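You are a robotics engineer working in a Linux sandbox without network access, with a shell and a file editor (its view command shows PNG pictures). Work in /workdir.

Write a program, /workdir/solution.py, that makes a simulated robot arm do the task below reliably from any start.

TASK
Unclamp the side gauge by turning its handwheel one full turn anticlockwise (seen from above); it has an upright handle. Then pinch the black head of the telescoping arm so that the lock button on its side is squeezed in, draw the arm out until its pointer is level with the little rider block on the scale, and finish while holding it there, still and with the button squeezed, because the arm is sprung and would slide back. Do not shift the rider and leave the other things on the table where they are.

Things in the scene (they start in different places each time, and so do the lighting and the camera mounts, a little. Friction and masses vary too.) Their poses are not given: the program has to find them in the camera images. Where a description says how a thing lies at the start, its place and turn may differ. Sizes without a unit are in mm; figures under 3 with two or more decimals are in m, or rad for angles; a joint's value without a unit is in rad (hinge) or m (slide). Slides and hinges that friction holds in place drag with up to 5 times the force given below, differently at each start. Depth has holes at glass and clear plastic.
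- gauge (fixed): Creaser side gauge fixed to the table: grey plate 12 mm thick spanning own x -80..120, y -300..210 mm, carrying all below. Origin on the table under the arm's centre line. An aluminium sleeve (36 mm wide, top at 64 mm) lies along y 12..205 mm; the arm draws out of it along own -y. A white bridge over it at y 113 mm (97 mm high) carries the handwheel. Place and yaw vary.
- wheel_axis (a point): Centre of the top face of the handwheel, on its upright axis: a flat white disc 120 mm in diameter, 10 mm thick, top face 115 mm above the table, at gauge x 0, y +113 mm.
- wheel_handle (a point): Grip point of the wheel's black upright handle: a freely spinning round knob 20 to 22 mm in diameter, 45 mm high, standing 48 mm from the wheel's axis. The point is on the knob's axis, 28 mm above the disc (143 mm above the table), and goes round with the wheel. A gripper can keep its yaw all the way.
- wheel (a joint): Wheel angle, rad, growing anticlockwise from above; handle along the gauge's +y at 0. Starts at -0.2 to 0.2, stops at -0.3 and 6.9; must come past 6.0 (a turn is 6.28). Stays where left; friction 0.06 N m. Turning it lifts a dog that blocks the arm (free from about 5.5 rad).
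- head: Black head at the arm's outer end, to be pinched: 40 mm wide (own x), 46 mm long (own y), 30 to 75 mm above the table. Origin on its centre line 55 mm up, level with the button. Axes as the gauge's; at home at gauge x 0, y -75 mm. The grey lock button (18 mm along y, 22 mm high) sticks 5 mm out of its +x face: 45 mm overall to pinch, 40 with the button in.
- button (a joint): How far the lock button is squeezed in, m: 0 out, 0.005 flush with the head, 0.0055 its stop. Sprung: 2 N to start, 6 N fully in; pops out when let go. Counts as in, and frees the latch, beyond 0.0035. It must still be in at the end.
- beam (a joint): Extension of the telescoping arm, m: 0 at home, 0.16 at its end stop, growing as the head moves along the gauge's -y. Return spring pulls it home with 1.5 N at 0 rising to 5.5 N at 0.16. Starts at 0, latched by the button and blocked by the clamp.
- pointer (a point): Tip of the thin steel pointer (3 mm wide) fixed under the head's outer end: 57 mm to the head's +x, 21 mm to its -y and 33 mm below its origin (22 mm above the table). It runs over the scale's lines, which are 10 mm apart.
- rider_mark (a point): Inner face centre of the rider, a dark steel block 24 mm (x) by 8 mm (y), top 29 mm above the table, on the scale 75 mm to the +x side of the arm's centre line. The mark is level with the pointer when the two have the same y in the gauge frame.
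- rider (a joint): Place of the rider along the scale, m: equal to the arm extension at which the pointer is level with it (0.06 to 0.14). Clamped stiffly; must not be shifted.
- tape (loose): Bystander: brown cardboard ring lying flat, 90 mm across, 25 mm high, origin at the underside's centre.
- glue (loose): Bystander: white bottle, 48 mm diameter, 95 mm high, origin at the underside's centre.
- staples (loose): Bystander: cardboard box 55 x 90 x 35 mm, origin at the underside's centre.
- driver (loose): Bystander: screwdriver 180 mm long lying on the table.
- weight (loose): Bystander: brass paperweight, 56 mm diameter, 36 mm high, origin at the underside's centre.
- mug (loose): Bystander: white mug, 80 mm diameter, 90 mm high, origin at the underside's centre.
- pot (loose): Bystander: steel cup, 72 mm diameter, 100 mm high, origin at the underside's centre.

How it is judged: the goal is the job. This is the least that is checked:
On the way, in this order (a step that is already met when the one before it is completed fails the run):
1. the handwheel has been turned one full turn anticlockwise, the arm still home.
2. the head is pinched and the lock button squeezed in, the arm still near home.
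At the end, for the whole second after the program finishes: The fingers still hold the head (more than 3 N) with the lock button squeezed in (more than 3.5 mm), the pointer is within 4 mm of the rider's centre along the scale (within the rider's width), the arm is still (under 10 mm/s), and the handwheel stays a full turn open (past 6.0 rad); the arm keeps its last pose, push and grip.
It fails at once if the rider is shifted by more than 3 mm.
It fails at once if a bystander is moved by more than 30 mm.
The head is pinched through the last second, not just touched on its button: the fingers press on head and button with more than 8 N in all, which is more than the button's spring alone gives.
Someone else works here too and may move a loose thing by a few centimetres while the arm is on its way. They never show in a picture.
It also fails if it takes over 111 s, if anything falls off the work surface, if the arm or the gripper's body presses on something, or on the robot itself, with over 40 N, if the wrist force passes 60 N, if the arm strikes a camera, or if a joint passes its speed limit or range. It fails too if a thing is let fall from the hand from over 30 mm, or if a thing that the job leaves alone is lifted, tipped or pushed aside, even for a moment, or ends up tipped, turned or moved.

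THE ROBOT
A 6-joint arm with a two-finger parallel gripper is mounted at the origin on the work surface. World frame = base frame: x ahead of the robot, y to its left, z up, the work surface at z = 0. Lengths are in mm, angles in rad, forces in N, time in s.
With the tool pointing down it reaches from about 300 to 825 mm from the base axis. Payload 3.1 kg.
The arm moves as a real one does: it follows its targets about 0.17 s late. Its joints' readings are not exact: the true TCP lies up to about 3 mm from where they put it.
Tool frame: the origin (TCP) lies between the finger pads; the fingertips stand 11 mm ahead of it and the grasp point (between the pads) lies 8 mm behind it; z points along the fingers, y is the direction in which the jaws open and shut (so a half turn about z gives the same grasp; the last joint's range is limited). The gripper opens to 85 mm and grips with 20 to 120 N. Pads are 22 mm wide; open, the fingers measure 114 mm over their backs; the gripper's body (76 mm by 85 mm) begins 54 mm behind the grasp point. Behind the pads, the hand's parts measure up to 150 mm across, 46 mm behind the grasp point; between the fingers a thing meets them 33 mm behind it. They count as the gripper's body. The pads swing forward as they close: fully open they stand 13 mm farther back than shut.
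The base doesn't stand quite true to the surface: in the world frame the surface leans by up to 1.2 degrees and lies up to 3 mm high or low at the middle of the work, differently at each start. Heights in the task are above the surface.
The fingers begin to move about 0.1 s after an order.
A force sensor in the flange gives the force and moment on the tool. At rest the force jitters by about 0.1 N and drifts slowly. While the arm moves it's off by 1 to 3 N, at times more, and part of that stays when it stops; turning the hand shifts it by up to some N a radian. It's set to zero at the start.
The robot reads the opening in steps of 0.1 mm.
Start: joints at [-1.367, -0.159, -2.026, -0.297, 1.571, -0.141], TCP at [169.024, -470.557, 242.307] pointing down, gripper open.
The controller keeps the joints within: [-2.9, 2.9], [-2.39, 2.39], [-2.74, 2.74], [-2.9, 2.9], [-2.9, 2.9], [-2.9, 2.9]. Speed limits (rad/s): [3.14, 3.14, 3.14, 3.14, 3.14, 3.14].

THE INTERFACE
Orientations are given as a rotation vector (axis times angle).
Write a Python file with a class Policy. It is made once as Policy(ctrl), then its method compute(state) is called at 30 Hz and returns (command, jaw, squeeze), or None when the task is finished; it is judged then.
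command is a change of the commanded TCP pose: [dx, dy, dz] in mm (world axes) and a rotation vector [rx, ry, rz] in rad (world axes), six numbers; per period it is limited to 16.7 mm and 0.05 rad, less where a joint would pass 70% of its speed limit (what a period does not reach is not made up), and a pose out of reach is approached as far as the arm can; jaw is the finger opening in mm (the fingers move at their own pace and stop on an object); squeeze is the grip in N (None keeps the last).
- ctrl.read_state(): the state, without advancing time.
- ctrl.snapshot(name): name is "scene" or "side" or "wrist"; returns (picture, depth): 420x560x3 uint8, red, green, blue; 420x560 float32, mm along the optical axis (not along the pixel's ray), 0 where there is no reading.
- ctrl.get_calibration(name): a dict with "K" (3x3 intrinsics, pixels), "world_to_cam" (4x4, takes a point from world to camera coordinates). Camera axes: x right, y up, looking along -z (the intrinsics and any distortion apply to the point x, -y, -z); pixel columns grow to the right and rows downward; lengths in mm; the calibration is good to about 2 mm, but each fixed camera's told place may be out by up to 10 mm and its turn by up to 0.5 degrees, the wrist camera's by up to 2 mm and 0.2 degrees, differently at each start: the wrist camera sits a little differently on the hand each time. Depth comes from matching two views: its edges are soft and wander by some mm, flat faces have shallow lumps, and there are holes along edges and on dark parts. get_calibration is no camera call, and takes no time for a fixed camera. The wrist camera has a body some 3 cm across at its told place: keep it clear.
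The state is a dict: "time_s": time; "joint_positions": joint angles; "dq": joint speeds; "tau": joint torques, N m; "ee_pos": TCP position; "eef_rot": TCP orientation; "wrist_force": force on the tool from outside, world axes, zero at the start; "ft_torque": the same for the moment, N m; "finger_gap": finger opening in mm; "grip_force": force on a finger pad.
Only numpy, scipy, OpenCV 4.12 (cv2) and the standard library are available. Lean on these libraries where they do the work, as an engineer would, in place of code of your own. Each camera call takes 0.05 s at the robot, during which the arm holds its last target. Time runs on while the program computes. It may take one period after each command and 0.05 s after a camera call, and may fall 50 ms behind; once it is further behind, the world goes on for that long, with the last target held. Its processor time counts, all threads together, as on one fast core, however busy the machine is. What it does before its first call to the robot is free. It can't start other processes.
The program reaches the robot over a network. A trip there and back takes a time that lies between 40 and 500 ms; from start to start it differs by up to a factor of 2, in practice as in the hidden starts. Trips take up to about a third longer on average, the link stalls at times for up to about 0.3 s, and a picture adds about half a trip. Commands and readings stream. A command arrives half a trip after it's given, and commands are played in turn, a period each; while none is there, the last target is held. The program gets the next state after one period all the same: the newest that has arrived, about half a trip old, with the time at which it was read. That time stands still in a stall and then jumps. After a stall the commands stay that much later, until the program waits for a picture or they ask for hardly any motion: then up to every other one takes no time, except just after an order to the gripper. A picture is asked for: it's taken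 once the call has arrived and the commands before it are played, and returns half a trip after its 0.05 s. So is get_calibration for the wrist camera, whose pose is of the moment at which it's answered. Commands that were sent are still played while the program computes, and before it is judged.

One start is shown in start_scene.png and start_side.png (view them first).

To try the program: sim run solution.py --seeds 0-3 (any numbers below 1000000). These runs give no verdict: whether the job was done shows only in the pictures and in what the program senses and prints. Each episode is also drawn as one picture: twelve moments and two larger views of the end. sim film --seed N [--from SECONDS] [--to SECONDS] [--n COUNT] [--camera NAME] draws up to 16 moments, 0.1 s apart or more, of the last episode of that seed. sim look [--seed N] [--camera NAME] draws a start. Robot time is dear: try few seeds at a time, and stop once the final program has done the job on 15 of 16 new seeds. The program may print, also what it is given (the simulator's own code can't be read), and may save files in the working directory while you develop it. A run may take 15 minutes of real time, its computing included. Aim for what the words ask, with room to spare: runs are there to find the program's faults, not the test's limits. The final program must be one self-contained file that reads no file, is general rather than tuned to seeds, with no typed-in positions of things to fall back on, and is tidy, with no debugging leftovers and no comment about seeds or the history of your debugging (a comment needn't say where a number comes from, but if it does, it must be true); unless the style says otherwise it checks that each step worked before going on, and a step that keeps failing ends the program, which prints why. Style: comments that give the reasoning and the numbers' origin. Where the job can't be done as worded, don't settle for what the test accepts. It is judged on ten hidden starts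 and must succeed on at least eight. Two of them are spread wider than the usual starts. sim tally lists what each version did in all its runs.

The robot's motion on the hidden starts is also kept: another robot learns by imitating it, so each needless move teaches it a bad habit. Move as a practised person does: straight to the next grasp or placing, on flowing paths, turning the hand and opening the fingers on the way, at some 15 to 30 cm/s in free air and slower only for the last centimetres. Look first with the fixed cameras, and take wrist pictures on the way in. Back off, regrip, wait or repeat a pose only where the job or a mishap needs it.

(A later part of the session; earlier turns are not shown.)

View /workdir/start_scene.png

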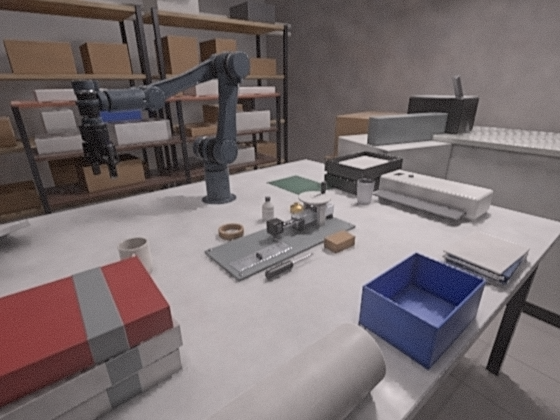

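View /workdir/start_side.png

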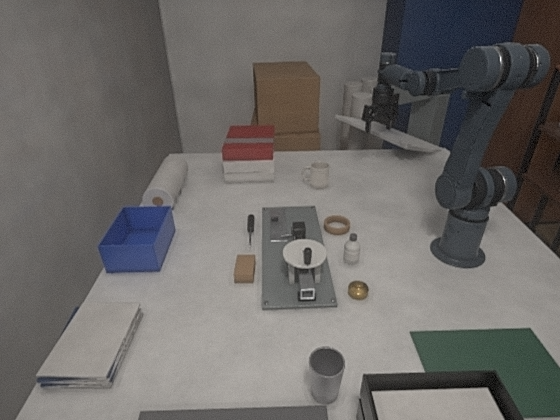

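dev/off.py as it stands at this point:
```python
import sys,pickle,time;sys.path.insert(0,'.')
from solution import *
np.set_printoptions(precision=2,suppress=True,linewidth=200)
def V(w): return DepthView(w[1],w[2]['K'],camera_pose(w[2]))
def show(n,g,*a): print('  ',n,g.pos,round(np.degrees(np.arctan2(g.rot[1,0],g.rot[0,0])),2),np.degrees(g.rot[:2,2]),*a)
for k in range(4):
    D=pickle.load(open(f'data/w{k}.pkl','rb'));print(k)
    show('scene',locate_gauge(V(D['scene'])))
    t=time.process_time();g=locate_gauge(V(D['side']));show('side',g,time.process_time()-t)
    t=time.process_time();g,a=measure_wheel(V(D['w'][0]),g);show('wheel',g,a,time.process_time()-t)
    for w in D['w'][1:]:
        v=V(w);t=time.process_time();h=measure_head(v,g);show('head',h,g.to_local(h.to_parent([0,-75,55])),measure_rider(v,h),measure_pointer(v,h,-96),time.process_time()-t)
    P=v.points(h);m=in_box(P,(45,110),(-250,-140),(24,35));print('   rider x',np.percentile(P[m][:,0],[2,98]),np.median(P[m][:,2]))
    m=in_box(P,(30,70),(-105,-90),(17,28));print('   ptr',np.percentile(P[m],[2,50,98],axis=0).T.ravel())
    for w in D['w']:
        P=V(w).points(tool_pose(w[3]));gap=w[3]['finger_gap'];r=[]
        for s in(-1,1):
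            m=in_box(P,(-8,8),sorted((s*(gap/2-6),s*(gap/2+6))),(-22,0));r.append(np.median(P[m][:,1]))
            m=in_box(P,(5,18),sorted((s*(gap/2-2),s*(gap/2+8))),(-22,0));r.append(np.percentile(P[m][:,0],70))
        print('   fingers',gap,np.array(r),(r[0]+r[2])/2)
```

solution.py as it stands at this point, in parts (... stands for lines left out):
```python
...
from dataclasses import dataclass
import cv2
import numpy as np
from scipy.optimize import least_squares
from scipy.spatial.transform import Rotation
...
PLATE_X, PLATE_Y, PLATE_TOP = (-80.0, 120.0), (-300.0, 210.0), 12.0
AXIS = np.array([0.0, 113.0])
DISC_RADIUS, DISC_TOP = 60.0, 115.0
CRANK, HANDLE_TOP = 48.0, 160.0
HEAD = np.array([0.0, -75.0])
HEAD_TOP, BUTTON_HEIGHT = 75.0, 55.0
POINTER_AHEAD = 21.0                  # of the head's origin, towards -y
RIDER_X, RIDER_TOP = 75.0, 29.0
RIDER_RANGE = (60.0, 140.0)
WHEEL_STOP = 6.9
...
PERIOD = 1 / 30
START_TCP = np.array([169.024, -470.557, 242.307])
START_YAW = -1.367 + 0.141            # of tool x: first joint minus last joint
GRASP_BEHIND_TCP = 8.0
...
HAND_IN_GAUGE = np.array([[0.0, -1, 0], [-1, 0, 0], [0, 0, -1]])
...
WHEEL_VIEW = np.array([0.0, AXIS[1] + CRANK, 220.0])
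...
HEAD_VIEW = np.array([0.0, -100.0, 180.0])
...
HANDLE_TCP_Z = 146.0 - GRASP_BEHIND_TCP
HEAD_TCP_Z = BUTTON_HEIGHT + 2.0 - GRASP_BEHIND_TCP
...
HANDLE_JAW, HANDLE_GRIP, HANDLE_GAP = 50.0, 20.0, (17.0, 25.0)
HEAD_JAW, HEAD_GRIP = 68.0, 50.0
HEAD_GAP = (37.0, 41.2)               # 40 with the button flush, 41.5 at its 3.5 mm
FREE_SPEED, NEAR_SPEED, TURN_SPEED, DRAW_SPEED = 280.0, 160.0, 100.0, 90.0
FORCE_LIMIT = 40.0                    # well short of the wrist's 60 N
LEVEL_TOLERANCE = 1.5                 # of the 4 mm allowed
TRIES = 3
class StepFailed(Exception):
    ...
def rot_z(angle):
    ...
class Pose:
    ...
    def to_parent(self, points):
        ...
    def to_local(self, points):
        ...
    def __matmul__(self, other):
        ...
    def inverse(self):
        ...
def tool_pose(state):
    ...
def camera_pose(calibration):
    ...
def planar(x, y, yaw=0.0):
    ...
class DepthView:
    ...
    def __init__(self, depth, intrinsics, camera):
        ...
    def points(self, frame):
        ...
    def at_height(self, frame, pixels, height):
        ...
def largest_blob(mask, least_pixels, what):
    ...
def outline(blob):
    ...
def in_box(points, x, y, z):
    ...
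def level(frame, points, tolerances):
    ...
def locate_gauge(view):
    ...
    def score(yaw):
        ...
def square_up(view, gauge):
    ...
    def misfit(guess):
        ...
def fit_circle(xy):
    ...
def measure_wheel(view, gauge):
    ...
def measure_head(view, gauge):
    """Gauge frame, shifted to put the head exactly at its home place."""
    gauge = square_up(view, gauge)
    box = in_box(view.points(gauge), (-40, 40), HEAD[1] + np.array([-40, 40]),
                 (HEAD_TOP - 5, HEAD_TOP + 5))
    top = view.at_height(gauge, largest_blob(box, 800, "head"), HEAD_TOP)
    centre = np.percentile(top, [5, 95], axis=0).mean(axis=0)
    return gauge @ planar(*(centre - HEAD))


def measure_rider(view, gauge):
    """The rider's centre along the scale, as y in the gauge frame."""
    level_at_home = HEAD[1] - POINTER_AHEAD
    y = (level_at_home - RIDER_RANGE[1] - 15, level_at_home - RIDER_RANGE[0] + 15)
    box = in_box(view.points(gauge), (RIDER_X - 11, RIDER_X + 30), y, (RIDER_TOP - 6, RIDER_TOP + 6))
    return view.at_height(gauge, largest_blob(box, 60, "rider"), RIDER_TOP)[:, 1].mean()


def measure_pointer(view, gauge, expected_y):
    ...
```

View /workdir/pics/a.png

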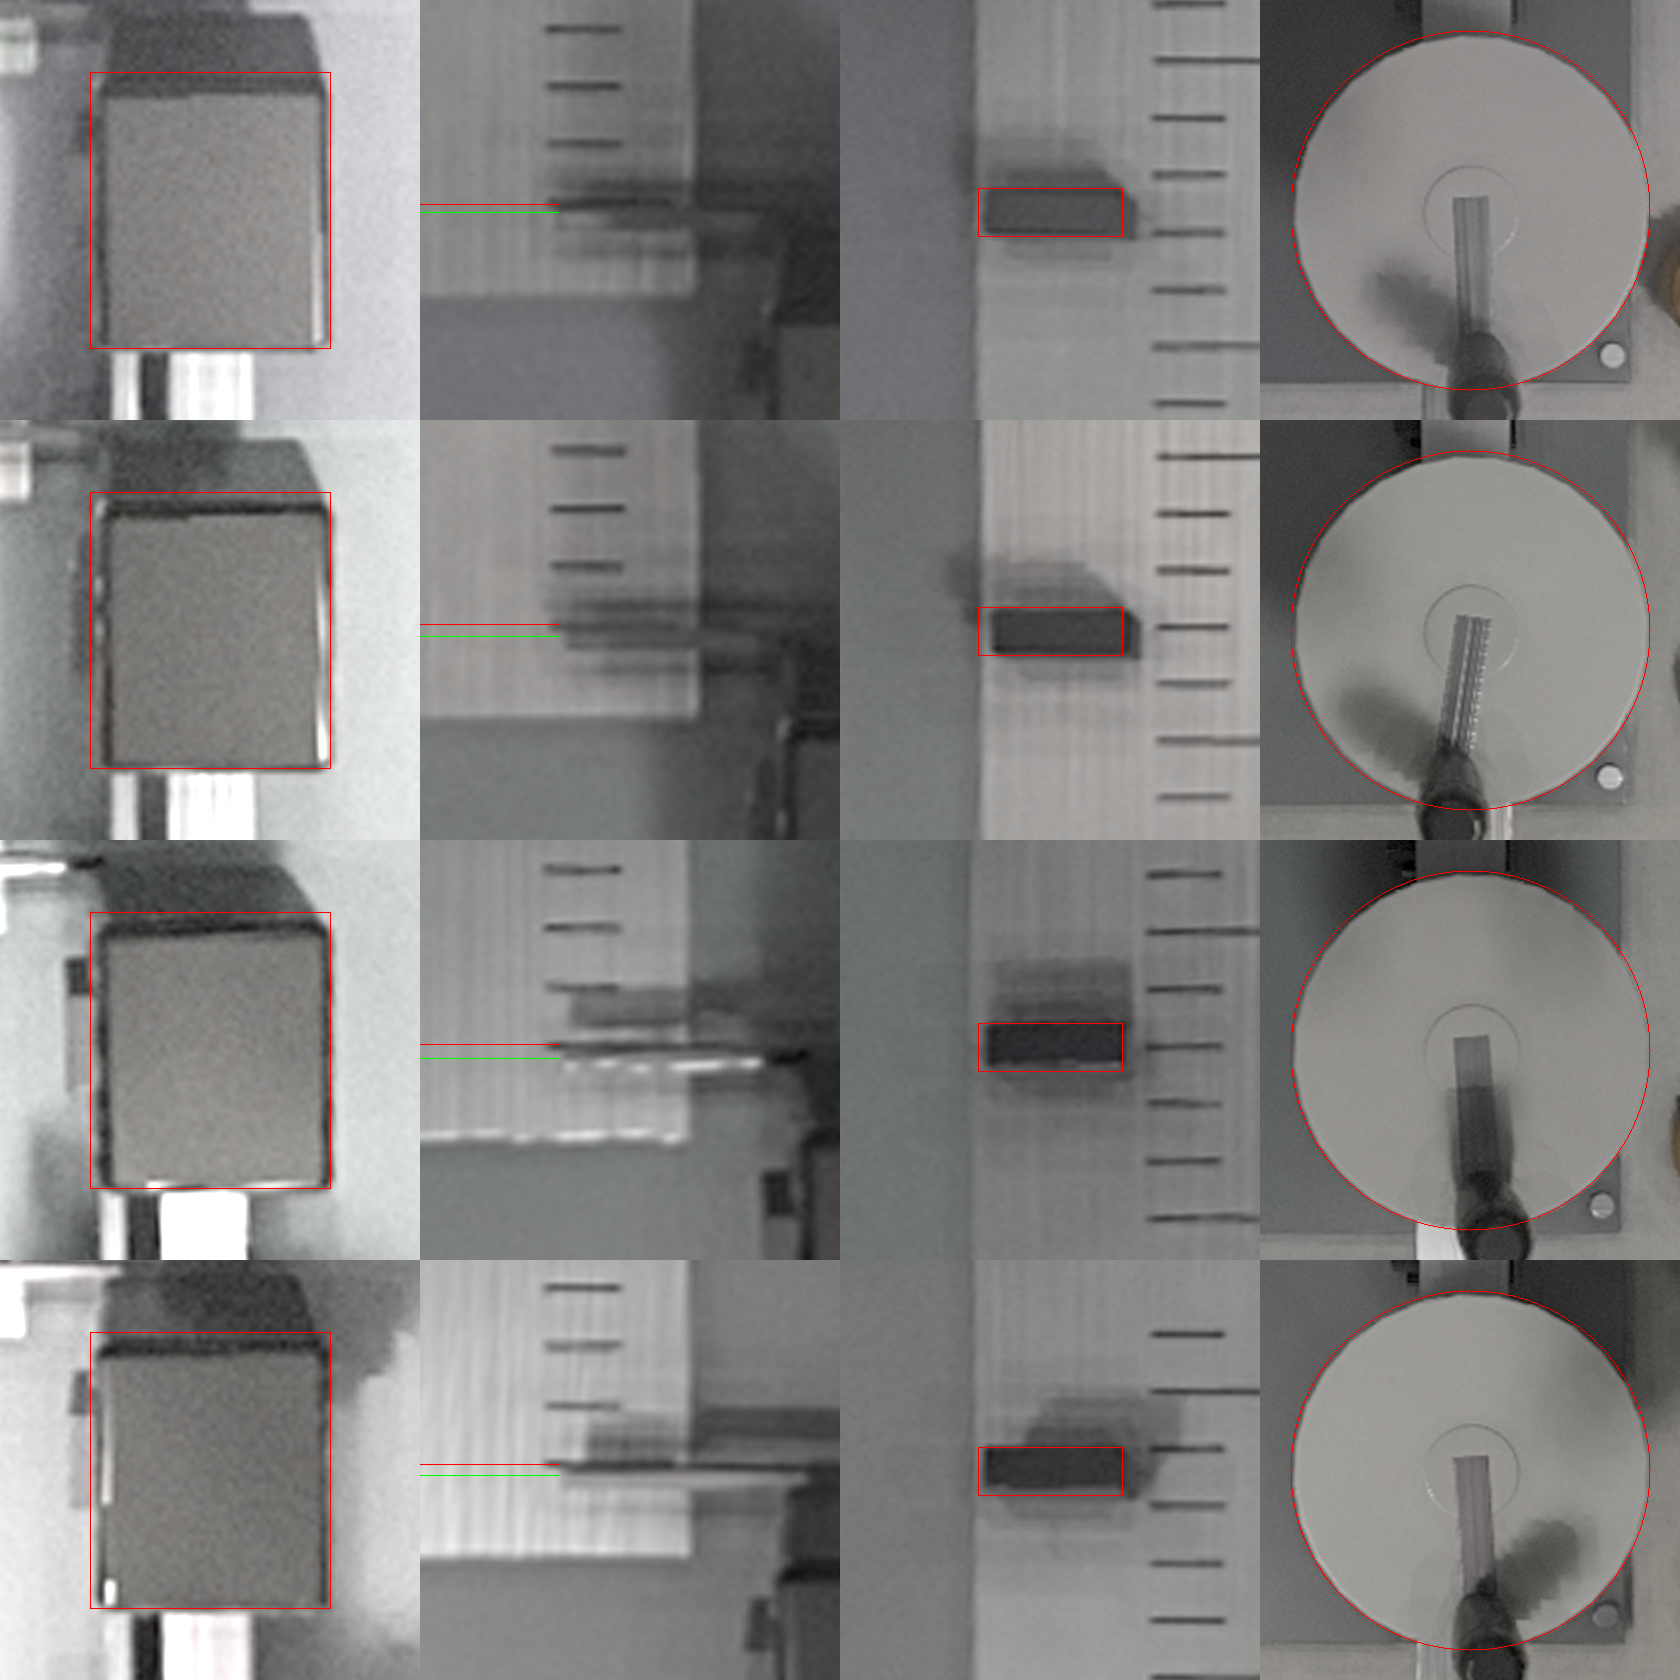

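```bash
cd /workdir; python3 - <<'E'
s=open('solution.py').read()
s=s.replace("""    box = in_box(view.points(gauge), (-40, 40), HEAD[1] + np.array([-40, 40]),
                 (HEAD_TOP - 5, HEAD_TOP + 5))""","""    # A thin slice, or the end face towards the camera would pull the centre its way.
    box = in_box(view.points(gauge), (-40, 40), HEAD[1] + np.array([-40, 40]),
                 (HEAD_TOP - 2.5, HEAD_TOP + 5))""")
s=s.replace("(RIDER_X - 11, RIDER_X + 30)","(RIDER_X - 11, RIDER_X + 16)")
s+='''

def jaw_centre(view, tool, gap):
    """Where the camera sees the middle of the open jaws, as y in the tool frame.

    The true answer is 0, so this is the sideways error of the camera's mount:
    the one direction in which a grasp has no play.
    """
    points = view.points(tool)
    pads = [points[in_box(points, (-8, 8), (side - 6, side + 6), (-22, 0)), 1]
            for side in (-gap / 2, gap / 2)]
    if min(map(len, pads)) < 30:
        return 0.0
    return float(np.clip(np.mean([np.median(pad) for pad in pads]), -2.5, 2.5))


# -------------------------------------------------------------------- motion

def progress(length, speed, ramp):
    """Share of a path done at each period: eased in and out over `ramp` seconds."""
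    duration = max(length / speed, ramp) + ramp
    time = np.arange(PERIOD / 2, duration, PERIOD)
    pace = np.sin(np.pi / 2 * np.minimum(np.minimum(time, duration - time) / ramp, 1)) ** 2
    return np.cumsum(pace) / pace.sum()


def bezier(controls, speed, ramp):
    """Points, one a period, along a Bezier curve, and the share done at each."""
    t = np.linspace(0, 1, 100)[:, None, None]
    curve = np.array(controls, float)[None]
    while curve.shape[1] > 1:
        curve = (1 - t) * curve[:, :-1] + t * curve[:, 1:]
    curve = curve[:, 0]
    along = np.r_[0, np.cumsum(np.linalg.norm(np.diff(curve, axis=0), axis=1))]
    share = progress(along[-1], speed, ramp)
    return np.column_stack([np.interp(share * along[-1], along, c) for c in curve.T]), share


def handle_place(angle, height):
    return np.array([AXIS[0] - CRANK * np.sin(angle), AXIS[1] + CRANK * np.cos(angle), height])


class Policy:
    """The job is written as a generator that yields one command a period."""

    def __init__(self, ctrl):
        self.ctrl = ctrl
        self.state = None
        self.target = Pose(rot_z(START_YAW) @ np.diag([1.0, -1, -1]), START_TCP.copy())
        self.jaw, self.grip = HANDLE_JAW, HANDLE_GRIP
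        self.intrinsics = self.mount = None   # of the wrist camera
        self.gauge = None                     # best estimate of the gauge frame
        self.wheel_angle = 0.0                # last known, counting whole turns
        self.wheel_goal = None
        self.job = self.run()

    def compute(self, state):
        self.state = state
        return next(self.job, None)

    def run(self):
        try:
            self.survey()
            yield from self.attempt(self.turn_wheel, self.leave_handle)
            yield from self.attempt(self.draw_arm, self.leave_head)
            yield from self.level_pointer()
        except StepFailed as failure:
            print(f"Stopped: {failure}.")

    def attempt(self, step, recover):
        for tries_left in reversed(range(TRIES)):
            try:
                return (yield from step())
            except StepFailed as failure:
                yield from recover()
                if not tries_left:
                    raise
                print(f"Trying again: {failure}.")

    # ---- steps

    def survey(self):
        """Before moving: read the wrist camera's mount and find the gauge."""
        calibration = self.ctrl.get_calibration("wrist")
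        self.intrinsics = calibration["K"]
        self.mount = tool_pose(self.ctrl.read_state()).inverse() @ camera_pose(calibration)
        # The side camera is the nearer and looks down more steeply.
        for name in ("side", "scene") * 2:
            _, depth = self.ctrl.snapshot(name)
            calibration = self.ctrl.get_calibration(name)
            try:
                self.gauge = locate_gauge(DepthView(depth, calibration["K"], camera_pose(calibration)))
                return
            except StepFailed as failure:
                print(f"The {name} camera {failure}.")
        raise StepFailed("neither fixed camera shows the gauge")

    def turn_wheel(self):
        self.jaw, self.grip = HANDLE_JAW, HANDLE_GRIP
        yield from self.move([WHEEL_VIEW], FREE_SPEED, ramp=0.6)
        view = yield from self.look(check_mount=True)
        self.gauge, seen = measure_wheel(view, self.gauge)
        start = self.wheel_angle = seen + 2 * np.pi * round((self.wheel_angle - seen) / (2 * np.pi))
        if self.wheel_goal is None:
            # A full turn both from where it stood and from its zero, plus 0.08 rad
            # (4 mm) for play: at most 6.56, well short of the stop at 6.9.
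            self.wheel_goal = max(start, 0.0) + 2 * np.pi + 0.08

        grasp = handle_place(start, HANDLE_TCP_Z)
        yield from self.move([grasp + [0, 0, 55], grasp], NEAR_SPEED, force_limit=20)
        yield from self.close(HANDLE_GAP, "the handle is not between the fingers")

        sweep = self.wheel_goal - start
        for share in progress(abs(sweep) * CRANK, TURN_SPEED, ramp=0.6):
            place = handle_place(start + share * sweep, HANDLE_TCP_Z)
            yield self.command(self.gauge.to_parent(place), self.target.rot)
            self.follow_wheel()
        # While the handle stays in the fingers, the hand's angle is the wheel's.
        yield from self.wait_for(lambda: abs(self.follow_wheel() - self.wheel_goal) < 0.08, 2.0,
                                 "the wheel did not come all the way round")
        yield from self.release(HEAD_JAW)

    def leave_handle(self):
        yield from self.release(HANDLE_JAW)
        yield from self.rise(WHEEL_VIEW[2])

    def draw_arm(self):
        # Up first, off the disc; the handle leaves through the open side of the jaws.
        here = self.gauge.to_local(self.target.pos)
        over = [here[0], (3 * here[1] + HEAD_VIEW[1]) / 4, HEAD_VIEW[2] + 30]
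        yield from self.move([over, HEAD_VIEW], FREE_SPEED)
        view = yield from self.look()
        self.gauge = measure_head(view, self.gauge)
        self.rider_y = measure_rider(view, self.gauge)
        extension = measure_pointer(view, self.gauge, HEAD[1] - POINTER_AHEAD) - self.rider_y

        grasp = np.array([*HEAD, HEAD_TCP_Z])
        self.grip = HEAD_GRIP
        yield from self.move([grasp + [0, 0, 90], grasp], NEAR_SPEED, force_limit=20)
        yield from self.close(HEAD_GAP, "the head is not pinched with its button in")
        yield from self.move([grasp - [0, extension, 0]], DRAW_SPEED)
        yield from self.settle()
        self.check_gap(HEAD_GAP, "the head slipped from the fingers")

    def leave_head(self):
        # Guide a drawn arm home rather than let it spring back.
        here = self.gauge.to_local(tool_pose(self.state).pos)
        if self.jaw == 0:
            yield from self.move([[*HEAD, here[2]]], DRAW_SPEED, force_limit=np.inf)
        yield from self.release(HEAD_JAW)
        yield from self.rise(HEAD_VIEW[2])

    def level_pointer(self):
        """Compare pointer and rider, now side by side in one picture, and trim."""
        for _ in range(TRIES + 1):
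            view = yield from self.look()
            self.check_gap(HEAD_GAP, "the head slipped from the fingers")
            rider_y = measure_rider(view, self.gauge)
            error = measure_pointer(view, self.gauge, rider_y) - rider_y
            if abs(error) < LEVEL_TOLERANCE:
                print(f"Done: holding the pointer {abs(error):.1f} mm from the rider's centre.")
                return
            here = self.gauge.to_local(self.target.pos)
            yield from self.move([here - [0, error, 0]], DRAW_SPEED, ramp=0.25)
        raise StepFailed("the pointer does not come level with the rider")

    # ---- building blocks

    def command(self, pos, rot):
        turn = Rotation.from_matrix(rot @ self.target.rot.T).as_rotvec()
        change = np.r_[pos - self.target.pos, turn]
        self.target = Pose(rot, pos)
        return change, self.jaw, self.grip

    def hold(self, seconds=PERIOD):
        for _ in range(round(seconds / PERIOD)):
            yield np.zeros(6), self.jaw, self.grip

    def move(self, controls, speed, ramp=0.45, force_limit=FORCE_LIMIT):
        """Follow a curve to the last control point (gauge frame), squaring the hand on the way."""
        start = self.target
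        turn = Rotation.from_matrix(self.gauge.rot @ HAND_IN_GAUGE @ start.rot.T).as_rotvec()
        for pos, share in zip(*bezier([start.pos, *self.gauge.to_parent(controls)], speed, ramp)):
            yield self.command(pos, Rotation.from_rotvec(share * turn).as_matrix() @ start.rot)
            self.check_force(force_limit)

    def rise(self, height):
        here = self.gauge.to_local(self.target.pos)
        if here[2] < height - 10:
            yield from self.move([[*here[:2], height]], NEAR_SPEED, force_limit=np.inf)

    def wait_for(self, condition, seconds, complaint):
        deadline = self.state["time_s"] + seconds
        while not condition():
            if self.state["time_s"] > deadline:
                raise StepFailed(complaint)
            yield from self.hold()

    def settle(self):
        """Wait for the arm to arrive. The readings are late, so it is closer than they say."""
        yield from self.wait_for(
            lambda: np.linalg.norm(self.state["ee_pos"] - self.target.pos) < 4
            and np.abs(self.state["dq"]).max() < 0.04, 3.0, "the arm does not reach its target")

    def look(self, check_mount=False):
        yield from self.settle()
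        _, depth = self.ctrl.snapshot("wrist")
        self.state = self.ctrl.read_state()
        tool = tool_pose(self.state)
        view = DepthView(depth, self.intrinsics, tool @ self.mount)
        if check_mount:
            self.mount = planar(0, -jaw_centre(view, tool, self.state["finger_gap"])) @ self.mount
            view.camera = tool @ self.mount
        return view

    def close(self, gap_range, complaint):
        self.jaw = 0.0
        yield from self.wait_for(
            lambda: self.state["grip_force"] > self.grip / 2 and self.state["finger_gap"] < gap_range[1],
            2.5, complaint)
        self.check_gap(gap_range, complaint)

    def release(self, opening):
        """The fingers start 0.1 s after the order and the arm 0.17 s: a short lead is enough."""
        self.jaw = opening
        yield from self.hold(0.15)

    def follow_wheel(self):
        """Check the hold on the handle and update the wheel's angle from the hand's place."""
        self.check_gap(HANDLE_GAP, "the handle slipped from the fingers")
        self.check_force(FORCE_LIMIT)
        x, y = self.gauge.to_local(self.state["ee_pos"])[:2] - AXIS
        self.wheel_angle += (np.arctan2(-x, y) - self.wheel_angle + np.pi) % (2 * np.pi) - np.pi
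        return self.wheel_angle

    def check_gap(self, gap_range, complaint):
        if not gap_range[0] < self.state["finger_gap"] < gap_range[1]:
            raise StepFailed(f"{complaint} (opening {self.state['finger_gap']:.1f} mm)")

    def check_force(self, limit):
        force = np.linalg.norm(self.state["wrist_force"])
        if force > limit:
            raise StepFailed(f"the hand met {force:.0f} N")
'''
open('solution.py','w').write(s)
E
cat > dev/wrap.txt <<'E'

import pickle as _pk, os as _os, time as _tm
_P=Policy
class _C:
    def __init__(s,c,snaps): s.c=c;s.snaps=snaps
    def __getattr__(s,n): return getattr(s.c,n)
    def snapshot(s,n):
        r=s.c.snapshot(n);s.snaps.append([n,r,s.c.read_state(),None if n=='wrist' else s.c.get_calibration(n)]);return r
class Policy(_P):
    def __init__(s,c):
        s.snaps=[];s.log=[];super().__init__(_C(c,s.snaps))
    def compute(s,st):
        r=super().compute(st)
        s.log.append((st,s.target.pos.copy(),s.jaw,s.gauge and (s.gauge.rot,s.gauge.pos),s.wheel_angle))
        if r is None:
            name='/workdir/data/r_%d.pkl'%int(_tm.time()*1e3%1e9)
            print(name,'gauge',s.gauge.pos.round(),np.degrees(np.arctan2(s.gauge.rot[1,0],s.gauge.rot[0,0])).round(1),'wheel %.2f'%s.wheel_angle,'gap',st['finger_gap'],'grip %.0f'%st['grip_force'],'F',(st['wrist_force']@s.gauge.rot).round(1),'q6max %.2f'%max(l[0]['joint_positions'][5] for l in s.log),'pics',len(s.snaps))
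            _pk.dump(dict(log=s.log,snaps=s.snaps,mount=(s.mount.rot,s.mount.pos),K=s.intrinsics),open(name,'wb'))
        return r
E
cat > dev/go.sh <<'E'
cd /workdir; cat solution.py dev/wrap.txt > dev/logged.py; sim run dev/logged.py --seeds $1
E
cat > dev/tr.py <<'E'
import pickle,sys,numpy as np
np.set_printoptions(precision=1,suppress=True,linewidth=200,formatter={'float':'{:6.1f}'.format})
D=pickle.load(open(sys.argv[1],'rb'))
for i,(st,p,jaw,(R,o),a) in enumerate(D['log']):
    if i%4==0 and st['time_s']>3: print('%5.2f'%st['time_s'],(p-o)@R,(st['ee_pos']-o)@R,'F',st['wrist_force']@R,jaw,'%.1f %.0f a %.2f r %.1f'%(st['finger_gap'],st['grip_force'],a,np.hypot(*(((st['ee_pos']-o)@R)[:2]-[0,113]))))
E
python3 dev/off.py | grep head; bash dev/go.sh 0; python3 dev/tr.py $(ls -t data/r_*|head -1)
```

```text
   head [557.34  61.95  -1.58] 15.11 [ 1.37 -0.08] [  0.96 -74.63  55.43] -215.99697901382424 -94.97029998428765 0.017170893999999937
   head [557.73  61.08  -1.54] 15.2 [ 1.38 -0.09] [  1.22 -75.59  55.46] -215.70000952609382 -93.555969855124 0.017215387000000026
   head [576.72 -52.87   2.77] -16.85 [ 0.28 -0.81] [  1.37 -74.78  54.66] -211.52870706777074 -94.69758211535243 0.01671043300000008
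   head [576.15 -54.15   2.55] -16.9 [ 0.28 -0.82] [  1.13 -76.18  54.44] -211.19712622316626 -93.74950217597888 0.018332688000000097
   head [547.83  82.78  -1.42] -14.27 [ 0.35 -0.9 ] [  0.79 -72.61  54.26] -221.90626470435487 -94.02456117410595 0.01568988199999999
   head [549.96  79.37  -1.27] -14.51 [ 0.35 -0.91] [  3.37 -75.38  54.45] -222.18440073802648 -94.7360513894695 0.016178221999999964
   head [568.38  38.31  -2.16] 2.5 [-0.78 -0.49] [  0.43 -74.73  55.23] -228.1565984366265 -94.40118404351234 0.015111023000000001
   head [569.07  37.58  -2.07] 2.51 [-0.77 -0.5 ] [  1.1  -75.5   55.29] -228.3641459519672 -93.85396889853149 0.01527731199999982
seed 0: ran (30.52 s)
  peaks (forces smoothed over 0.04 s; joint_speed as a share of its limit): {'wrist_N': 57.3, 'joint_speed': 0.28}
  printed:
    Trying again: the hand met 54 N.
    Trying again: the hand met 66 N.
    Stopped: the hand met 76 N.
    /workdir/data/r_217455355.pkl gauge [577. -54.   3.] -16.9 wheel 6.28 gap 67.968 grip 0 F [ 4.3 -0.8  0.7] q6max 1.91 pics 5
seed 0 drawn, picture: /workdir/pics/film_9_0.png
1 run
 3.05 [ -39.1   66.9  223.9] [ -92.1  -57.8  228.5] F [   3.5   -1.7    0.6] 50.0 50.0 0 a 0.00 r 194.0
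 3.19 [ -24.8  101.2  222.5] [ -76.8  -21.4  227.1] F [   3.5   -1.6    0.2] 50.0 50.0 0 a 0.00 r 154.8
 3.32 [ -12.4  131.2  221.2] [ -63.3   10.8  225.8] F [   4.8   -2.2   -0.1] 50.0 50.0 0 a 0.00 r 120.2
 3.45 [  -4.1  151.2  220.4] [ -48.9   45.1  224.4] F [   3.5   -1.0    0.8] 50.0 50.0 0 a 0.00 r 83.7
 3.57 [  -0.5  159.7  220.1] [ -36.3   75.2  223.3] F [   4.4   -2.3   -0.1] 50.0 50.0 0 a 0.00 r 52.4
 3.73 [   0.0  161.0  220.0] [ -19.5  115.0  222.7] F [   3.5   -1.5    0.0] 50.0 50.0 0 a 0.00 r 19.6
 3.87 [   0.0  161.0  220.0] [ -10.0  144.2  221.5] F [   5.0   -0.4   -0.6] 50.0 50.0 0 a 0.00 r 32.8
 4.00 [   0.0  161.0  220.0] [  -4.4  157.6  220.8] F [   3.8   -0.4   -0.2] 50.0 50.0 0 a 0.00 r 44.8
 4.11 [   0.0  161.0  220.0] [  -1.9  160.9  220.5] F [   4.8   -0.9    0.1] 50.0 50.0 0 a 0.00 r 48.0
 4.65 [   1.0  168.2  214.1] [   0.6  169.0  214.7] F [   4.6   -0.8   -0.2] 50.0 50.0 0 a -0.16 r 56.0
 4.79 [   2.6  166.4  208.0] [   0.6  169.0  214.6] F [   4.5   -1.3   -0.1] 50.0 50.0 0 a -0.16 r 56.0
 4.91 [   5.0  163.4  192.6] [   0.6  169.0  214.6] F [   4.9   -1.1   -0.4] 50.0 50.0 0 a -0.16 r 56.0
 5.03 [   6.7  161.4  171.8] [   0.6  169.0  214.4] F [   4.4   -1.1   -0.1] 50.0 50.0 0 a -0.16 r 56.0
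 5.19 [   7.3  160.6  152.4] [   3.0  168.5  212.4] F [   4.7   -1.7    1.0] 50.0 50.0 0 a -0.16 r 55.6
 5.33 [   7.5  160.4  140.9] [   5.3  165.6  199.4] F [   4.6   -0.9   -0.5] 50.0 50.0 0 a -0.16 r 52.9
 5.45 [   7.5  160.4  138.0] [   6.8  163.3  181.8] F [   4.5   -1.0    1.0] 50.0 50.0 0 a -0.16 r 50.8
 5.59 [   7.5  160.4  138.0] [   7.6  162.0  160.6] F [   3.8   -0.9    0.4] 0.0 50.0 0 a -0.16 r 49.6
 5.71 [   7.5  160.4  138.0] [   7.7  161.3  147.4] F [   5.6   -1.5    0.4] 0.0 50.0 0 a -0.16 r 49.0
 5.86 [   7.5  160.4  138.0] [   7.7  160.9  139.9] F [   5.0   -0.7    0.1] 0.0 50.0 0 a -0.16 r 48.5
 5.97 [   7.5  160.4  138.0] [   7.7  160.8  139.0] F [   5.2   -1.3    0.6] 0.0 39.2 0 a -0.16 r 48.4
 6.11 [   7.4  160.4  138.0] [   7.7  160.8  138.7] F [   4.9   -1.2   -0.8] 0.0 21.0 26 a -0.16 r 48.4
 6.26 [   5.8  160.7  138.0] [   7.7  160.8  138.7] F [   5.4   -0.6    0.4] 0.0 21.0 26 a -0.16 r 48.4
 6.39 [   0.2  161.0  138.0] [   7.7  160.8  138.7] F [   6.2   -0.1    1.1] 0.0 21.0 27 a -0.16 r 48.4
 6.51 [  -9.6  160.0  138.0] [   7.7  160.8  138.7] F [   5.6    0.2    2.3] 0.0 21.1 27 a -0.16 r 48.4
 6.65 [ -21.7  155.8  138.0] [   7.5  160.8  138.6] F [   6.7    1.4    8.3] 0.0 21.1 27 a -0.15 r 48.3
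 6.79 [ -32.6  148.2  138.0] [   4.3  160.9  138.5] F [   8.0    7.4   11.0] 0.0 21.1 28 a -0.09 r 48.1
 6.92 [ -41.0  137.9  138.0] [  -3.7  161.0  138.5] F [   5.9    9.3   11.7] 0.0 21.1 28 a 0.08 r 48.1
 7.06 [ -46.3  125.7  138.0] [ -16.0  158.3  138.4] F [   3.3   10.2   12.4] 0.0 21.1 28 a 0.34 r 48.1
 7.18 [ -48.0  112.6  138.0] [ -26.8  153.2  138.3] F [   4.0    4.5   12.5] 0.0 21.1 28 a 0.59 r 48.3
 7.28 [ -46.0   99.4  138.0] [ -34.1  147.1  138.3] F [   3.7    4.1   12.3] 0.0 21.1 28 a 0.78 r 48.2
 7.44 [ -40.5   87.3  138.0] [ -42.9  134.7  138.2] F [  -1.1    4.9   13.6] 0.0 21.1 28 a 1.10 r 48.1
 7.58 [ -32.0   77.2  138.0] [ -47.1  121.7  138.1] F [  -5.9    3.8   17.0] 0.0 21.1 28 a 1.39 r 47.9
 7.72 [ -20.9   69.8  138.0] [ -47.3  107.7  138.0] F [ -17.2   -0.7   23.0] 0.0 21.1 29 a 1.68 r 47.6
 7.84 [  -8.3   65.7  138.0] [ -43.7   94.9  138.0] F [ -20.5   -7.6   26.6] 0.0 21.1 30 a 1.96 r 47.3
 7.99 [   5.0   65.3  138.0] [ -36.0   81.7  138.2] F [   0.9    0.5   11.4] 0.0 21.1 28 a 2.29 r 47.7
 8.10 [  17.9   68.5  138.0] [ -27.8   74.4  138.2] F [   2.1    0.2   11.1] 0.0 21.1 28 a 2.52 r 47.6
 8.26 [  29.4   75.1  138.0] [ -13.6   67.5  138.3] F [   3.3   -0.4   10.4] 0.0 21.1 28 a 2.85 r 47.5
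 8.39 [  38.7   84.6  138.0] [  -0.6   65.6  138.3] F [   2.2   -1.0   11.1] 0.0 21.1 28 a 3.13 r 47.4
 8.50 [  45.0   96.3  138.0] [  10.1   66.7  138.4] F [   2.4   -0.5   10.7] 0.0 21.1 28 a 3.36 r 47.4
 8.65 [  47.9  109.3  138.0] [  23.8   71.8  138.4] F [  -0.9    3.5   11.7] 0.0 21.1 28 a 3.67 r 47.6
 8.79 [  47.0  122.6  138.0] [  34.6   80.1  138.5] F [  -3.0    3.8   13.7] 0.0 21.1 28 a 3.95 r 47.7
 8.93 [  42.6  135.1  138.0] [  42.1   90.4  138.5] F [  -5.0    1.0   15.4] 0.0 21.1 28 a 4.22 r 47.8
 9.05 [  34.9  145.9  138.0] [  46.4  101.1  138.5] F [  -4.4   -2.0   14.7] 0.0 21.1 28 a 4.46 r 47.9
 9.18 [  24.5  154.3  138.0] [  48.0  113.0  138.6] F [   0.6   -3.4   12.9] 0.0 21.1 28 a 4.71 r 48.0
 9.31 [  12.8  159.3  138.0] [  47.0  121.9  138.7] F [   9.4   -2.4    7.1] 0.0 21.1 27 a 4.90 r 47.8
 9.45 [   3.2  160.9  138.0] [  45.1  128.1  138.8] F [  23.9    0.0    2.2] 0.0 21.0 27 a 5.03 r 47.6
 9.59 [  -2.2  160.9  138.0] [  36.1  144.1  138.8] F [  23.9    6.7    1.6] 0.0 21.0 27 a 5.42 r 47.7
 9.70 [  -3.8  160.9  138.0] [  22.7  155.4  138.6] F [   9.1    5.5   10.3] 0.0 21.1 28 a 5.79 r 48.1
 9.86 [  -3.8  160.8  138.0] [  11.0  159.8  138.6] F [   9.0    8.5   10.1] 0.0 21.1 28 a 6.05 r 48.1
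 9.99 [  -3.8  160.8  138.0] [   3.4  161.0  138.5] F [   6.6    8.6   10.7] 0.0 21.1 28 a 6.21 r 48.1
10.08 [  -3.8  160.8  138.0] [   0.6  161.1  138.5] F [   6.6    8.9   11.2] 0.0 21.1 28 a 6.27 r 48.1
10.24 [  -3.8  160.8  138.0] [  -1.1  161.1  138.5] F [   6.4    8.2   11.9] 68.0 21.1 28 a 6.28 r 48.1
10.39 [  -3.8  159.1  139.9] [  -1.3  161.1  138.5] F [   6.5    8.3   11.2] 68.0 21.1 28 a 6.28 r 48.1
10.52 [  -3.8  147.7  150.4] [  -1.3  160.4  138.2] F [   6.4    1.6    3.5] 68.0 22.4 0 a 6.28 r 47.4
10.62 [  -3.6  121.5  166.9] [  -1.7  155.1  134.5] F [   5.2   -1.4    0.1] 68.0 36.8 0 a 6.28 r 42.2
10.78 [  -3.2   86.6  179.6] [  -1.4  153.5  135.6] F [   4.9   -1.6    0.1] 68.0 61.5 0 a 6.28 r 40.5
10.92 [  -2.7   49.9  186.3] [  -4.4  153.6  143.5] F [   6.0   -1.0   -1.1] 68.0 68.0 0 a 6.28 r 40.8
11.06 [  -2.1   12.7  188.7] [  -5.7  137.9  159.9] F [   5.7   -0.4    0.2] 68.0 68.0 0 a 6.28 r 25.5
11.16 [  -1.4  -24.6  188.0] [  -5.0  116.0  171.5] F [   3.6    0.0   -0.5] 68.0 68.0 0 a 6.28 r 5.9
11.30 [  -0.7  -61.1  185.1] [  -3.9   78.7  182.8] F [   4.5   -1.4    0.9] 68.0 68.0 0 a 6.28 r 34.5
11.46 [  -0.2  -88.1  181.7] [  -2.8   35.0  188.6] F [   5.8   -1.0   -0.5] 68.0 68.0 0 a 6.28 r 78.0
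11.57 [  -0.0  -99.1  180.1] [  -2.1    2.5  189.3] F [   5.0   -0.7    0.7] 68.0 68.0 0 a 6.28 r 110.5
11.71 [  -0.0 -100.0  180.0] [  -2.4  -34.4  186.3] F [   4.6   -1.3    0.4] 68.0 68.0 0 a 6.28 r 147.4
11.86 [  -0.0 -100.0  180.0] [  -1.5  -71.5  182.8] F [   4.2   -1.6    0.6] 68.0 68.0 0 a 6.28 r 184.6
11.97 [  -0.0 -100.0  180.0] [  -0.9  -93.2  181.6] F [   5.0   -1.4   -0.6] 68.0 68.0 0 a 6.28 r 206.2
12.12 [  -0.0 -100.0  180.0] [  -0.4  -99.7  181.6] F [   5.3   -1.0    0.0] 68.0 68.0 0 a 6.28 r 212.7
12.65 [  -0.9  -98.7  179.8] [  -1.0  -99.4  181.7] F [   5.0   -0.5    0.3] 68.0 68.0 0 a 6.28 r 212.4
12.78 [  -0.8  -94.7  171.9] [  -1.0  -99.4  181.3] F [   4.8   -0.6    0.3] 68.0 68.0 0 a 6.28 r 212.4
12.92 [  -0.5  -88.2  155.4] [  -1.0  -99.4  181.2] F [   4.9   -0.8    0.1] 68.0 68.0 0 a 6.28 r 212.4
13.05 [  -0.3  -82.7  134.9] [  -0.6  -99.4  180.5] F [   5.2   -1.0    0.7] 68.0 68.0 0 a 6.28 r 212.4
13.15 [  -0.2  -79.0  113.9] [  -0.5  -99.0  176.5] F [   5.6   -1.5    0.7] 68.0 68.0 0 a 6.28 r 212.0
13.32 [  -0.1  -76.7   92.7] [  -0.3  -91.9  160.2] F [   5.3   -1.6    0.8] 68.0 68.0 0 a 6.28 r 204.9
13.43 [  -0.0  -75.4   71.8] [  -0.2  -86.4  144.6] F [   5.0   -0.3    1.1] 68.0 68.0 0 a 6.28 r 199.4
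13.58 [  -0.0  -75.0   56.1] [  -0.3  -78.2  120.1] F [   5.0   -1.1    0.4] 68.0 68.0 0 a 6.28 r 191.2
13.71 [  -0.0  -75.0   49.6] [  -0.2  -72.4  100.3] F [   4.7   -1.6    0.4] 68.0 68.0 0 a 6.28 r 185.4
13.84 [  -0.0  -75.0   49.0] [  -0.3  -71.2   79.2] F [   4.4   -1.6    0.6] 0.0 68.0 0 a 6.28 r 184.2
13.97 [  -0.0  -75.0   49.0] [  -0.7  -70.4   62.3] F [   4.1   -1.2    1.0] 0.0 68.0 0 a 6.28 r 183.4
14.11 [  -0.0  -75.0   49.0] [  -0.7  -70.4   51.8] F [   4.7   -0.8    0.5] 0.0 68.0 0 a 6.28 r 183.4
14.25 [  -0.0  -75.0   49.0] [  -0.2  -70.7   49.5] F [   4.7   -0.9    0.6] 0.0 62.2 0 a 6.28 r 183.7
14.38 [  -0.0  -75.0   49.0] [   0.8  -71.6   50.2] F [   9.3    0.3    1.4] 0.0 43.7 2 a 6.28 r 184.6
14.51 [   0.0  -75.0   49.0] [   0.2  -71.8   50.4] F [ -34.9    0.6   44.7] 0.0 39.5 55 a 6.28 r 184.8
14.62 [   0.0  -75.0   49.1] [   0.1  -71.8   50.5] F [ -31.2    0.2   38.3] 0.0 39.5 54 a 6.28 r 184.8
14.75 [   0.0  -75.0   49.5] [   0.1  -71.8   50.5] F [ -30.8    0.1   37.6] 0.0 39.5 54 a 6.28 r 184.8
14.90 [  -0.0  -75.0   49.9] [   0.1  -71.8   50.5] F [ -31.0    0.2   37.7] 0.0 39.5 54 a 6.28 r 184.8
15.03 [   0.0  -75.0   50.2] [   0.1  -71.8   50.5] F [ -30.6    0.2   37.7] 0.0 39.5 54 a 6.28 r 184.8
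15.18 [  -0.0  -75.0   50.4] [   0.1  -71.8   50.5] F [ -30.8    0.4   37.9] 0.0 39.5 54 a 6.28 r 184.8
15.32 [  -0.0  -75.0   50.4] [   0.1  -71.8   50.5] F [ -29.6    0.2   36.3] 0.0 39.5 54 a 6.28 r 184.8
15.45 [  -0.0  -75.0   50.4] [   0.1  -71.8   50.5] F [ -27.0    0.6   32.9] 68.0 39.5 53 a 6.28 r 184.8
15.56 [  -0.0  -75.0   51.9] [   0.1  -71.8   50.5] F [ -26.5    0.0   32.0] 68.0 39.5 53 a 6.28 r 184.8
15.72 [  -0.0  -75.0   60.8] [   0.6  -71.7   50.3] F [   9.6    2.0    3.5] 68.0 41.9 2 a 6.28 r 184.7
15.82 [  -0.0  -75.0   78.5] [  -0.2  -72.8   49.6] F [   2.3   -1.3    0.0] 68.0 56.4 0 a 6.28 r 185.8
15.96 [  -0.0  -75.0   99.8] [  -0.7  -74.0   48.8] F [   5.9   -0.4    0.3] 68.0 68.0 0 a 6.28 r 187.0
16.11 [   0.0  -75.0  121.1] [  -2.9  -74.6   53.4] F [   5.1   -1.1   -0.4] 68.0 68.0 0 a 6.28 r 187.6
16.23 [   0.0  -75.0  142.4] [  -2.7  -74.8   67.4] F [   5.0   -1.1   -0.9] 68.0 68.0 0 a 6.28 r 187.8
16.37 [   0.0  -75.0  162.6] [  -2.2  -74.8   87.4] F [   5.3   -2.0   -0.5] 68.0 68.0 0 a 6.28 r 187.9
16.50 [   0.0  -75.0  175.8] [  -1.9  -74.9  108.6] F [   5.0   -0.8   -0.3] 68.0 68.0 0 a 6.28 r 187.9
16.62 [   0.0  -75.0  179.9] [  -1.9  -74.9  127.1] F [   4.8   -1.6   -0.7] 68.0 68.0 0 a 6.28 r 187.9
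16.78 [   0.0  -75.0  180.1] [  -2.0  -74.8  149.1] F [   4.5   -1.1   -0.6] 68.0 68.0 0 a 6.28 r 187.9
16.89 [  -0.0  -75.6  182.6] [  -1.6  -74.8  162.9] F [   6.0   -1.2    0.2] 68.0 68.0 0 a 6.28 r 187.9
17.00 [  -0.0  -78.2  190.0] [  -1.2  -74.9  172.5] F [   5.0   -1.3    0.3] 68.0 68.0 0 a 6.28 r 187.9
17.18 [   0.0  -87.5  194.2] [  -0.8  -74.9  178.2] F [   4.8   -0.8   -0.2] 68.0 68.0 0 a 6.28 r 187.9
17.31 [  -0.0  -95.4  186.6] [  -0.7  -75.3  180.5] F [   4.3   -1.1   -0.8] 68.0 68.0 0 a 6.28 r 188.3
17.40 [  -0.0  -99.1  181.3] [  -0.5  -76.4  184.3] F [   4.4   -1.1   -0.6] 68.0 68.0 0 a 6.28 r 189.4
17.58 [  -0.0 -100.0  180.0] [   0.6  -84.7  193.6] F [   4.9   -0.4    0.6] 68.0 68.0 0 a 6.28 r 197.7
17.70 [  -0.0 -100.0  180.0] [   1.4  -92.3  193.9] F [   4.5   -0.8    0.5] 68.0 68.0 0 a 6.28 r 205.3
17.83 [  -0.0 -100.0  180.0] [   1.3  -97.6  188.4] F [   4.7   -0.6   -0.1] 68.0 68.0 0 a 6.28 r 210.6
17.98 [   0.3 -100.0  179.7] [   0.8  -99.7  182.6] F [   4.5   -0.9    0.4] 68.0 68.0 0 a 6.28 r 212.7
18.53 [   0.3  -98.6  177.3] [   0.3 -100.0  179.8] F [   5.2   -1.1    0.6] 68.0 68.0 0 a 6.28 r 213.0
18.64 [   0.2  -93.5  167.3] [   0.3 -100.0  179.8] F [   4.8   -1.4    0.8] 68.0 68.0 0 a 6.28 r 213.0
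18.80 [   0.1  -86.8  149.2] [   0.3 -100.0  179.7] F [   5.0   -1.0    0.1] 68.0 68.0 0 a 6.28 r 213.0
18.93 [   0.1  -81.6  128.5] [   0.5 -100.0  177.5] F [   5.2   -0.9    0.4] 68.0 68.0 0 a 6.28 r 213.0
19.04 [   0.0  -78.2  107.5] [   0.6  -98.3  171.0] F [   4.7   -1.9    0.9] 68.0 68.0 0 a 6.28 r 211.3
19.20 [   0.0  -76.2   86.2] [   0.4  -90.3  152.1] F [   4.7   -1.4    1.4] 68.0 68.0 0 a 6.28 r 203.3
19.32 [   0.0  -75.2   66.1] [   0.3  -84.0  133.3] F [   5.1   -0.9    0.0] 68.0 68.0 0 a 6.28 r 197.0
19.47 [   0.0  -75.0   53.1] [  -0.2  -80.2  112.1] F [   4.0   -1.4    0.0] 68.0 68.0 0 a 6.28 r 193.2
19.57 [   0.0  -75.0   49.1] [   0.3  -78.3   97.4] F [   5.4   -1.0    0.7] 68.0 68.0 0 a 6.28 r 191.3
19.73 [   0.0  -75.0   49.0] [  -0.0  -76.7   74.4] F [   4.3   -1.0    0.4] 0.0 68.0 0 a 6.28 r 189.7
19.86 [   0.0  -75.0   49.0] [  -0.4  -76.1   58.2] F [   4.8   -1.5   -0.4] 0.0 68.0 0 a 6.28 r 189.1
19.98 [   0.0  -75.0   49.0] [  -0.4  -75.8   51.3] F [   5.0   -1.5    0.1] 0.0 68.0 0 a 6.28 r 188.8
20.10 [   0.0  -75.0   49.0] [   0.1  -75.4   49.6] F [   4.8   -1.0    0.5] 0.0 63.4 0 a 6.28 r 188.4
20.26 [   0.0  -75.0   49.0] [   0.6  -75.3   50.4] F [ -32.9    0.9   39.3] 0.0 40.1 26 a 6.28 r 188.3
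20.40 [   0.0  -75.0   49.0] [   0.4  -75.3   50.5] F [ -27.2   -0.7   36.2] 0.0 39.5 54 a 6.28 r 188.3
20.48 [   0.0  -75.0   49.2] [   0.4  -75.3   50.5] F [ -26.3   -0.5   35.0] 0.0 39.5 54 a 6.28 r 188.3
20.66 [   0.0  -75.0   49.6] [   0.4  -75.3   50.5] F [ -25.8   -0.6   34.0] 0.0 39.5 54 a 6.28 r 188.3
20.78 [  -0.0  -75.0   50.0] [   0.4  -75.3   50.5] F [ -25.7   -0.8   34.0] 0.0 39.5 54 a 6.28 r 188.3
20.92 [   0.0  -75.0   50.3] [   0.4  -75.3   50.5] F [ -26.1   -0.6   34.2] 0.0 39.5 54 a 6.28 r 188.3
21.07 [   0.0  -75.0   50.4] [   0.4  -75.3   50.5] F [ -25.7   -0.7   34.2] 0.0 39.5 54 a 6.28 r 188.3
21.20 [  -0.0  -75.0   50.4] [   0.4  -75.3   50.5] F [ -25.7   -0.5   34.2] 68.0 39.5 54 a 6.28 r 188.3
21.33 [   0.0  -75.0   50.4] [   0.4  -75.3   50.6] F [ -23.2   -0.6   31.5] 68.0 39.5 54 a 6.28 r 188.3
21.46 [  -0.0  -75.0   53.2] [   0.3  -75.3   50.6] F [ -22.7   -0.3   29.9] 68.0 39.5 53 a 6.28 r 188.3
21.60 [  -0.0  -75.0   64.5] [   0.2  -75.2   49.7] F [   6.3    0.1   -0.2] 68.0 46.6 2 a 6.28 r 188.2
21.73 [   0.0  -75.0   83.8] [   0.1  -75.1   49.5] F [   5.0   -0.7    0.1] 68.0 66.1 0 a 6.28 r 188.1
21.87 [  -0.0  -75.0  105.1] [  -1.8  -74.9   49.1] F [   5.6   -1.1    0.2] 68.0 68.0 0 a 6.28 r 187.9
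22.00 [  -0.0  -75.0  126.4] [  -3.3  -74.5   57.5] F [   4.3   -0.7   -0.3] 68.0 68.0 0 a 6.28 r 187.6
22.13 [  -0.0  -75.0  147.8] [  -2.2  -74.4   74.2] F [   4.9   -1.1   -0.5] 68.0 68.0 0 a 6.28 r 187.4
22.15 [  -0.0  -75.0  166.8] [  -2.1  -74.4   76.7] F [   4.7   -0.6   -1.1] 68.0 68.0 0 a 6.28 r 187.4
22.37 [  -0.0  -75.0  177.5] [  -1.7  -74.0  110.5] F [   4.4    0.5   -0.4] 68.0 68.0 0 a 6.28 r 187.0
22.52 [  -0.0  -75.0  180.0] [  -0.8  -73.9  128.0] F [   5.1   -0.8    0.3] 68.0 68.0 0 a 6.28 r 186.9
22.65 [   0.0  -75.1  180.3] [  -2.1  -73.7  135.5] F [   4.2   -1.2   -0.8] 68.0 68.0 0 a 6.28 r 186.7
22.80 [  -0.0  -76.0  184.0] [  -0.9  -73.6  157.1] F [   4.6   -0.6   -0.4] 68.0 68.0 0 a 6.28 r 186.6
22.93 [  -0.0  -79.6  192.3] [  -0.6  -73.4  171.5] F [   4.0   -0.2    0.2] 68.0 68.0 0 a 6.28 r 186.4
23.06 [   0.0  -90.0  192.5] [  -0.5  -73.6  177.6] F [   4.5   -1.4    0.4] 68.0 68.0 0 a 6.28 r 186.6
23.20 [   0.0  -96.7  184.9] [  -0.6  -74.5  179.2] F [   4.2   -0.7   -0.4] 68.0 68.0 0 a 6.28 r 187.5
23.33 [  -0.0  -99.6  180.7] [  -0.5  -75.7  182.8] F [   4.9   -0.4   -0.5] 68.0 68.0 0 a 6.28 r 188.7
23.44 [  -0.0 -100.0  180.0] [  -0.2  -78.3  189.0] F [   4.4    0.1   -0.4] 68.0 68.0 0 a 6.28 r 191.3
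23.59 [  -0.0 -100.0  180.0] [   0.5  -87.6  193.2] F [   6.2   -0.3    0.2] 68.0 68.0 0 a 6.28 r 200.6
23.70 [  -0.0 -100.0  180.0] [   2.2  -94.0  194.2] F [   4.4   -0.9    2.0] 68.0 68.0 0 a 6.28 r 207.0
23.84 [  -0.0 -100.0  180.0] [   0.9  -98.5  186.2] F [   5.3   -0.7    0.3] 68.0 68.0 0 a 6.28 r 211.5
24.60 [  -0.4  -99.3  179.6] [  -0.4  -99.4  179.8] F [   5.2   -0.8    0.6] 68.0 68.0 0 a 6.28 r 212.4
24.74 [  -0.4  -97.1  175.7] [  -0.4  -99.4  179.8] F [   5.0   -1.2    0.6] 68.0 68.0 0 a 6.28 r 212.4
24.86 [  -0.3  -91.4  163.3] [  -0.4  -99.4  179.8] F [   5.4   -0.7    0.6] 68.0 68.0 0 a 6.28 r 212.4
25.01 [  -0.2  -85.0  144.0] [  -0.4  -99.5  179.6] F [   4.7   -1.1    0.8] 68.0 68.0 0 a 6.28 r 212.5
25.14 [  -0.1  -80.5  123.2] [  -0.1  -99.5  176.9] F [   5.0   -1.7    1.1] 68.0 68.0 0 a 6.28 r 212.5
25.27 [  -0.0  -77.6  102.0] [   0.1  -96.2  166.9] F [   5.0   -1.7    1.5] 68.0 68.0 0 a 6.28 r 209.2
25.36 [  -0.0  -75.8   80.8] [   0.1  -91.8  156.7] F [   4.6   -1.4    1.0] 68.0 68.0 0 a 6.28 r 204.8
25.53 [  -0.0  -75.1   61.9] [   0.0  -83.7  130.6] F [   5.2   -2.0    0.3] 68.0 68.0 0 a 6.28 r 196.7
25.66 [  -0.0  -75.0   51.3] [   0.1  -80.2  110.9] F [   4.3   -0.5    0.1] 68.0 68.0 0 a 6.28 r 193.2
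25.80 [  -0.0  -75.0   49.0] [   0.1  -77.9   88.4] F [   4.3   -1.4   -0.2] 68.0 68.0 0 a 6.28 r 190.9
25.94 [   0.0  -75.0   49.0] [  -0.2  -76.7   67.4] F [   5.4   -1.1   -0.0] 0.0 68.0 0 a 6.28 r 189.7
26.06 [   0.0  -75.0   49.0] [  -0.5  -76.4   55.4] F [   4.5   -1.6    0.4] 0.0 68.0 0 a 6.28 r 189.4
26.20 [   0.0  -75.0   49.0] [  -0.2  -75.8   50.0] F [   4.5   -1.6   -0.2] 0.0 68.0 0 a 6.28 r 188.8
26.34 [   0.0  -75.0   49.0] [   0.1  -75.4   49.4] F [   4.8   -1.4   -0.1] 0.0 52.5 0 a 6.28 r 188.4
26.46 [   0.0  -75.0   49.0] [   0.0  -75.5   50.3] F [ -47.3    0.5   59.6] 0.0 39.5 56 a 6.28 r 188.5
26.57 [  -0.0  -75.0   49.0] [  -0.0  -75.5   50.3] F [ -37.2   -0.1   42.9] 0.0 39.5 54 a 6.28 r 188.5
26.74 [  -0.0  -75.0   49.2] [  -0.1  -75.4   50.4] F [ -35.4   -0.6   40.2] 0.0 39.5 53 a 6.28 r 188.4
26.84 [  -0.0  -75.0   49.6] [  -0.1  -75.5   50.4] F [ -35.6   -0.6   40.7] 0.0 39.5 53 a 6.28 r 188.5
26.92 [   0.0  -75.0   49.9] [  -0.1  -75.5   50.4] F [ -35.4   -0.7   40.4] 0.0 39.5 53 a 6.28 r 188.5
27.14 [  -0.0  -75.0   50.2] [  -0.1  -75.5   50.4] F [ -35.5   -0.9   40.3] 0.0 39.5 53 a 6.28 r 188.5
27.27 [   0.0  -75.0   50.3] [  -0.1  -75.5   50.4] F [ -35.4   -0.5   40.7] 0.0 39.5 53 a 6.28 r 188.5
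27.41 [   0.0  -75.0   50.3] [  -0.1  -75.4   50.4] F [ -35.6   -0.9   40.9] 68.0 39.5 53 a 6.28 r 188.4
27.53 [   0.0  -75.0   50.4] [  -0.1  -75.4   50.4] F [ -33.3   -0.4   37.8] 68.0 39.5 53 a 6.28 r 188.4
27.68 [   0.0  -75.0   54.9] [  -0.1  -75.4   50.4] F [ -31.3   -0.3   34.8] 68.0 39.5 52 a 6.28 r 188.4
27.81 [   0.0  -75.0   68.6] [  -0.3  -75.5   49.5] F [   3.7    0.9   -1.4] 68.0 47.8 1 a 6.28 r 188.5
27.94 [   0.0  -75.0   88.9] [   0.0  -75.3   49.4] F [   5.7   -1.2    0.1] 68.0 66.9 0 a 6.28 r 188.3
28.07 [   0.0  -75.0  110.3] [  -2.1  -74.9   48.8] F [   5.2   -1.1   -0.1] 68.0 68.0 0 a 6.28 r 187.9
28.19 [  -0.0  -75.0  131.6] [  -3.5  -74.7   56.3] F [   4.5   -1.4   -1.1] 68.0 68.0 0 a 6.28 r 187.7
28.34 [   0.0  -75.0  152.8] [  -2.3  -74.5   76.9] F [   4.4   -0.2   -0.4] 68.0 68.0 0 a 6.28 r 187.5
28.42 [  -0.0  -75.0  170.3] [  -2.1  -74.4   88.5] F [   3.6   -1.4    0.5] 68.0 68.0 0 a 6.28 r 187.4
28.42 [   0.0  -75.0  178.7] [  -2.1  -74.4   88.5] F [   3.6   -1.4    0.5] 68.0 68.0 0 a 6.28 r 187.4
28.73 [   0.0  -75.0  180.0] [  -1.1  -73.8  138.0] F [   4.4   -0.7    0.8] 68.0 68.0 0 a 6.28 r 186.8
```

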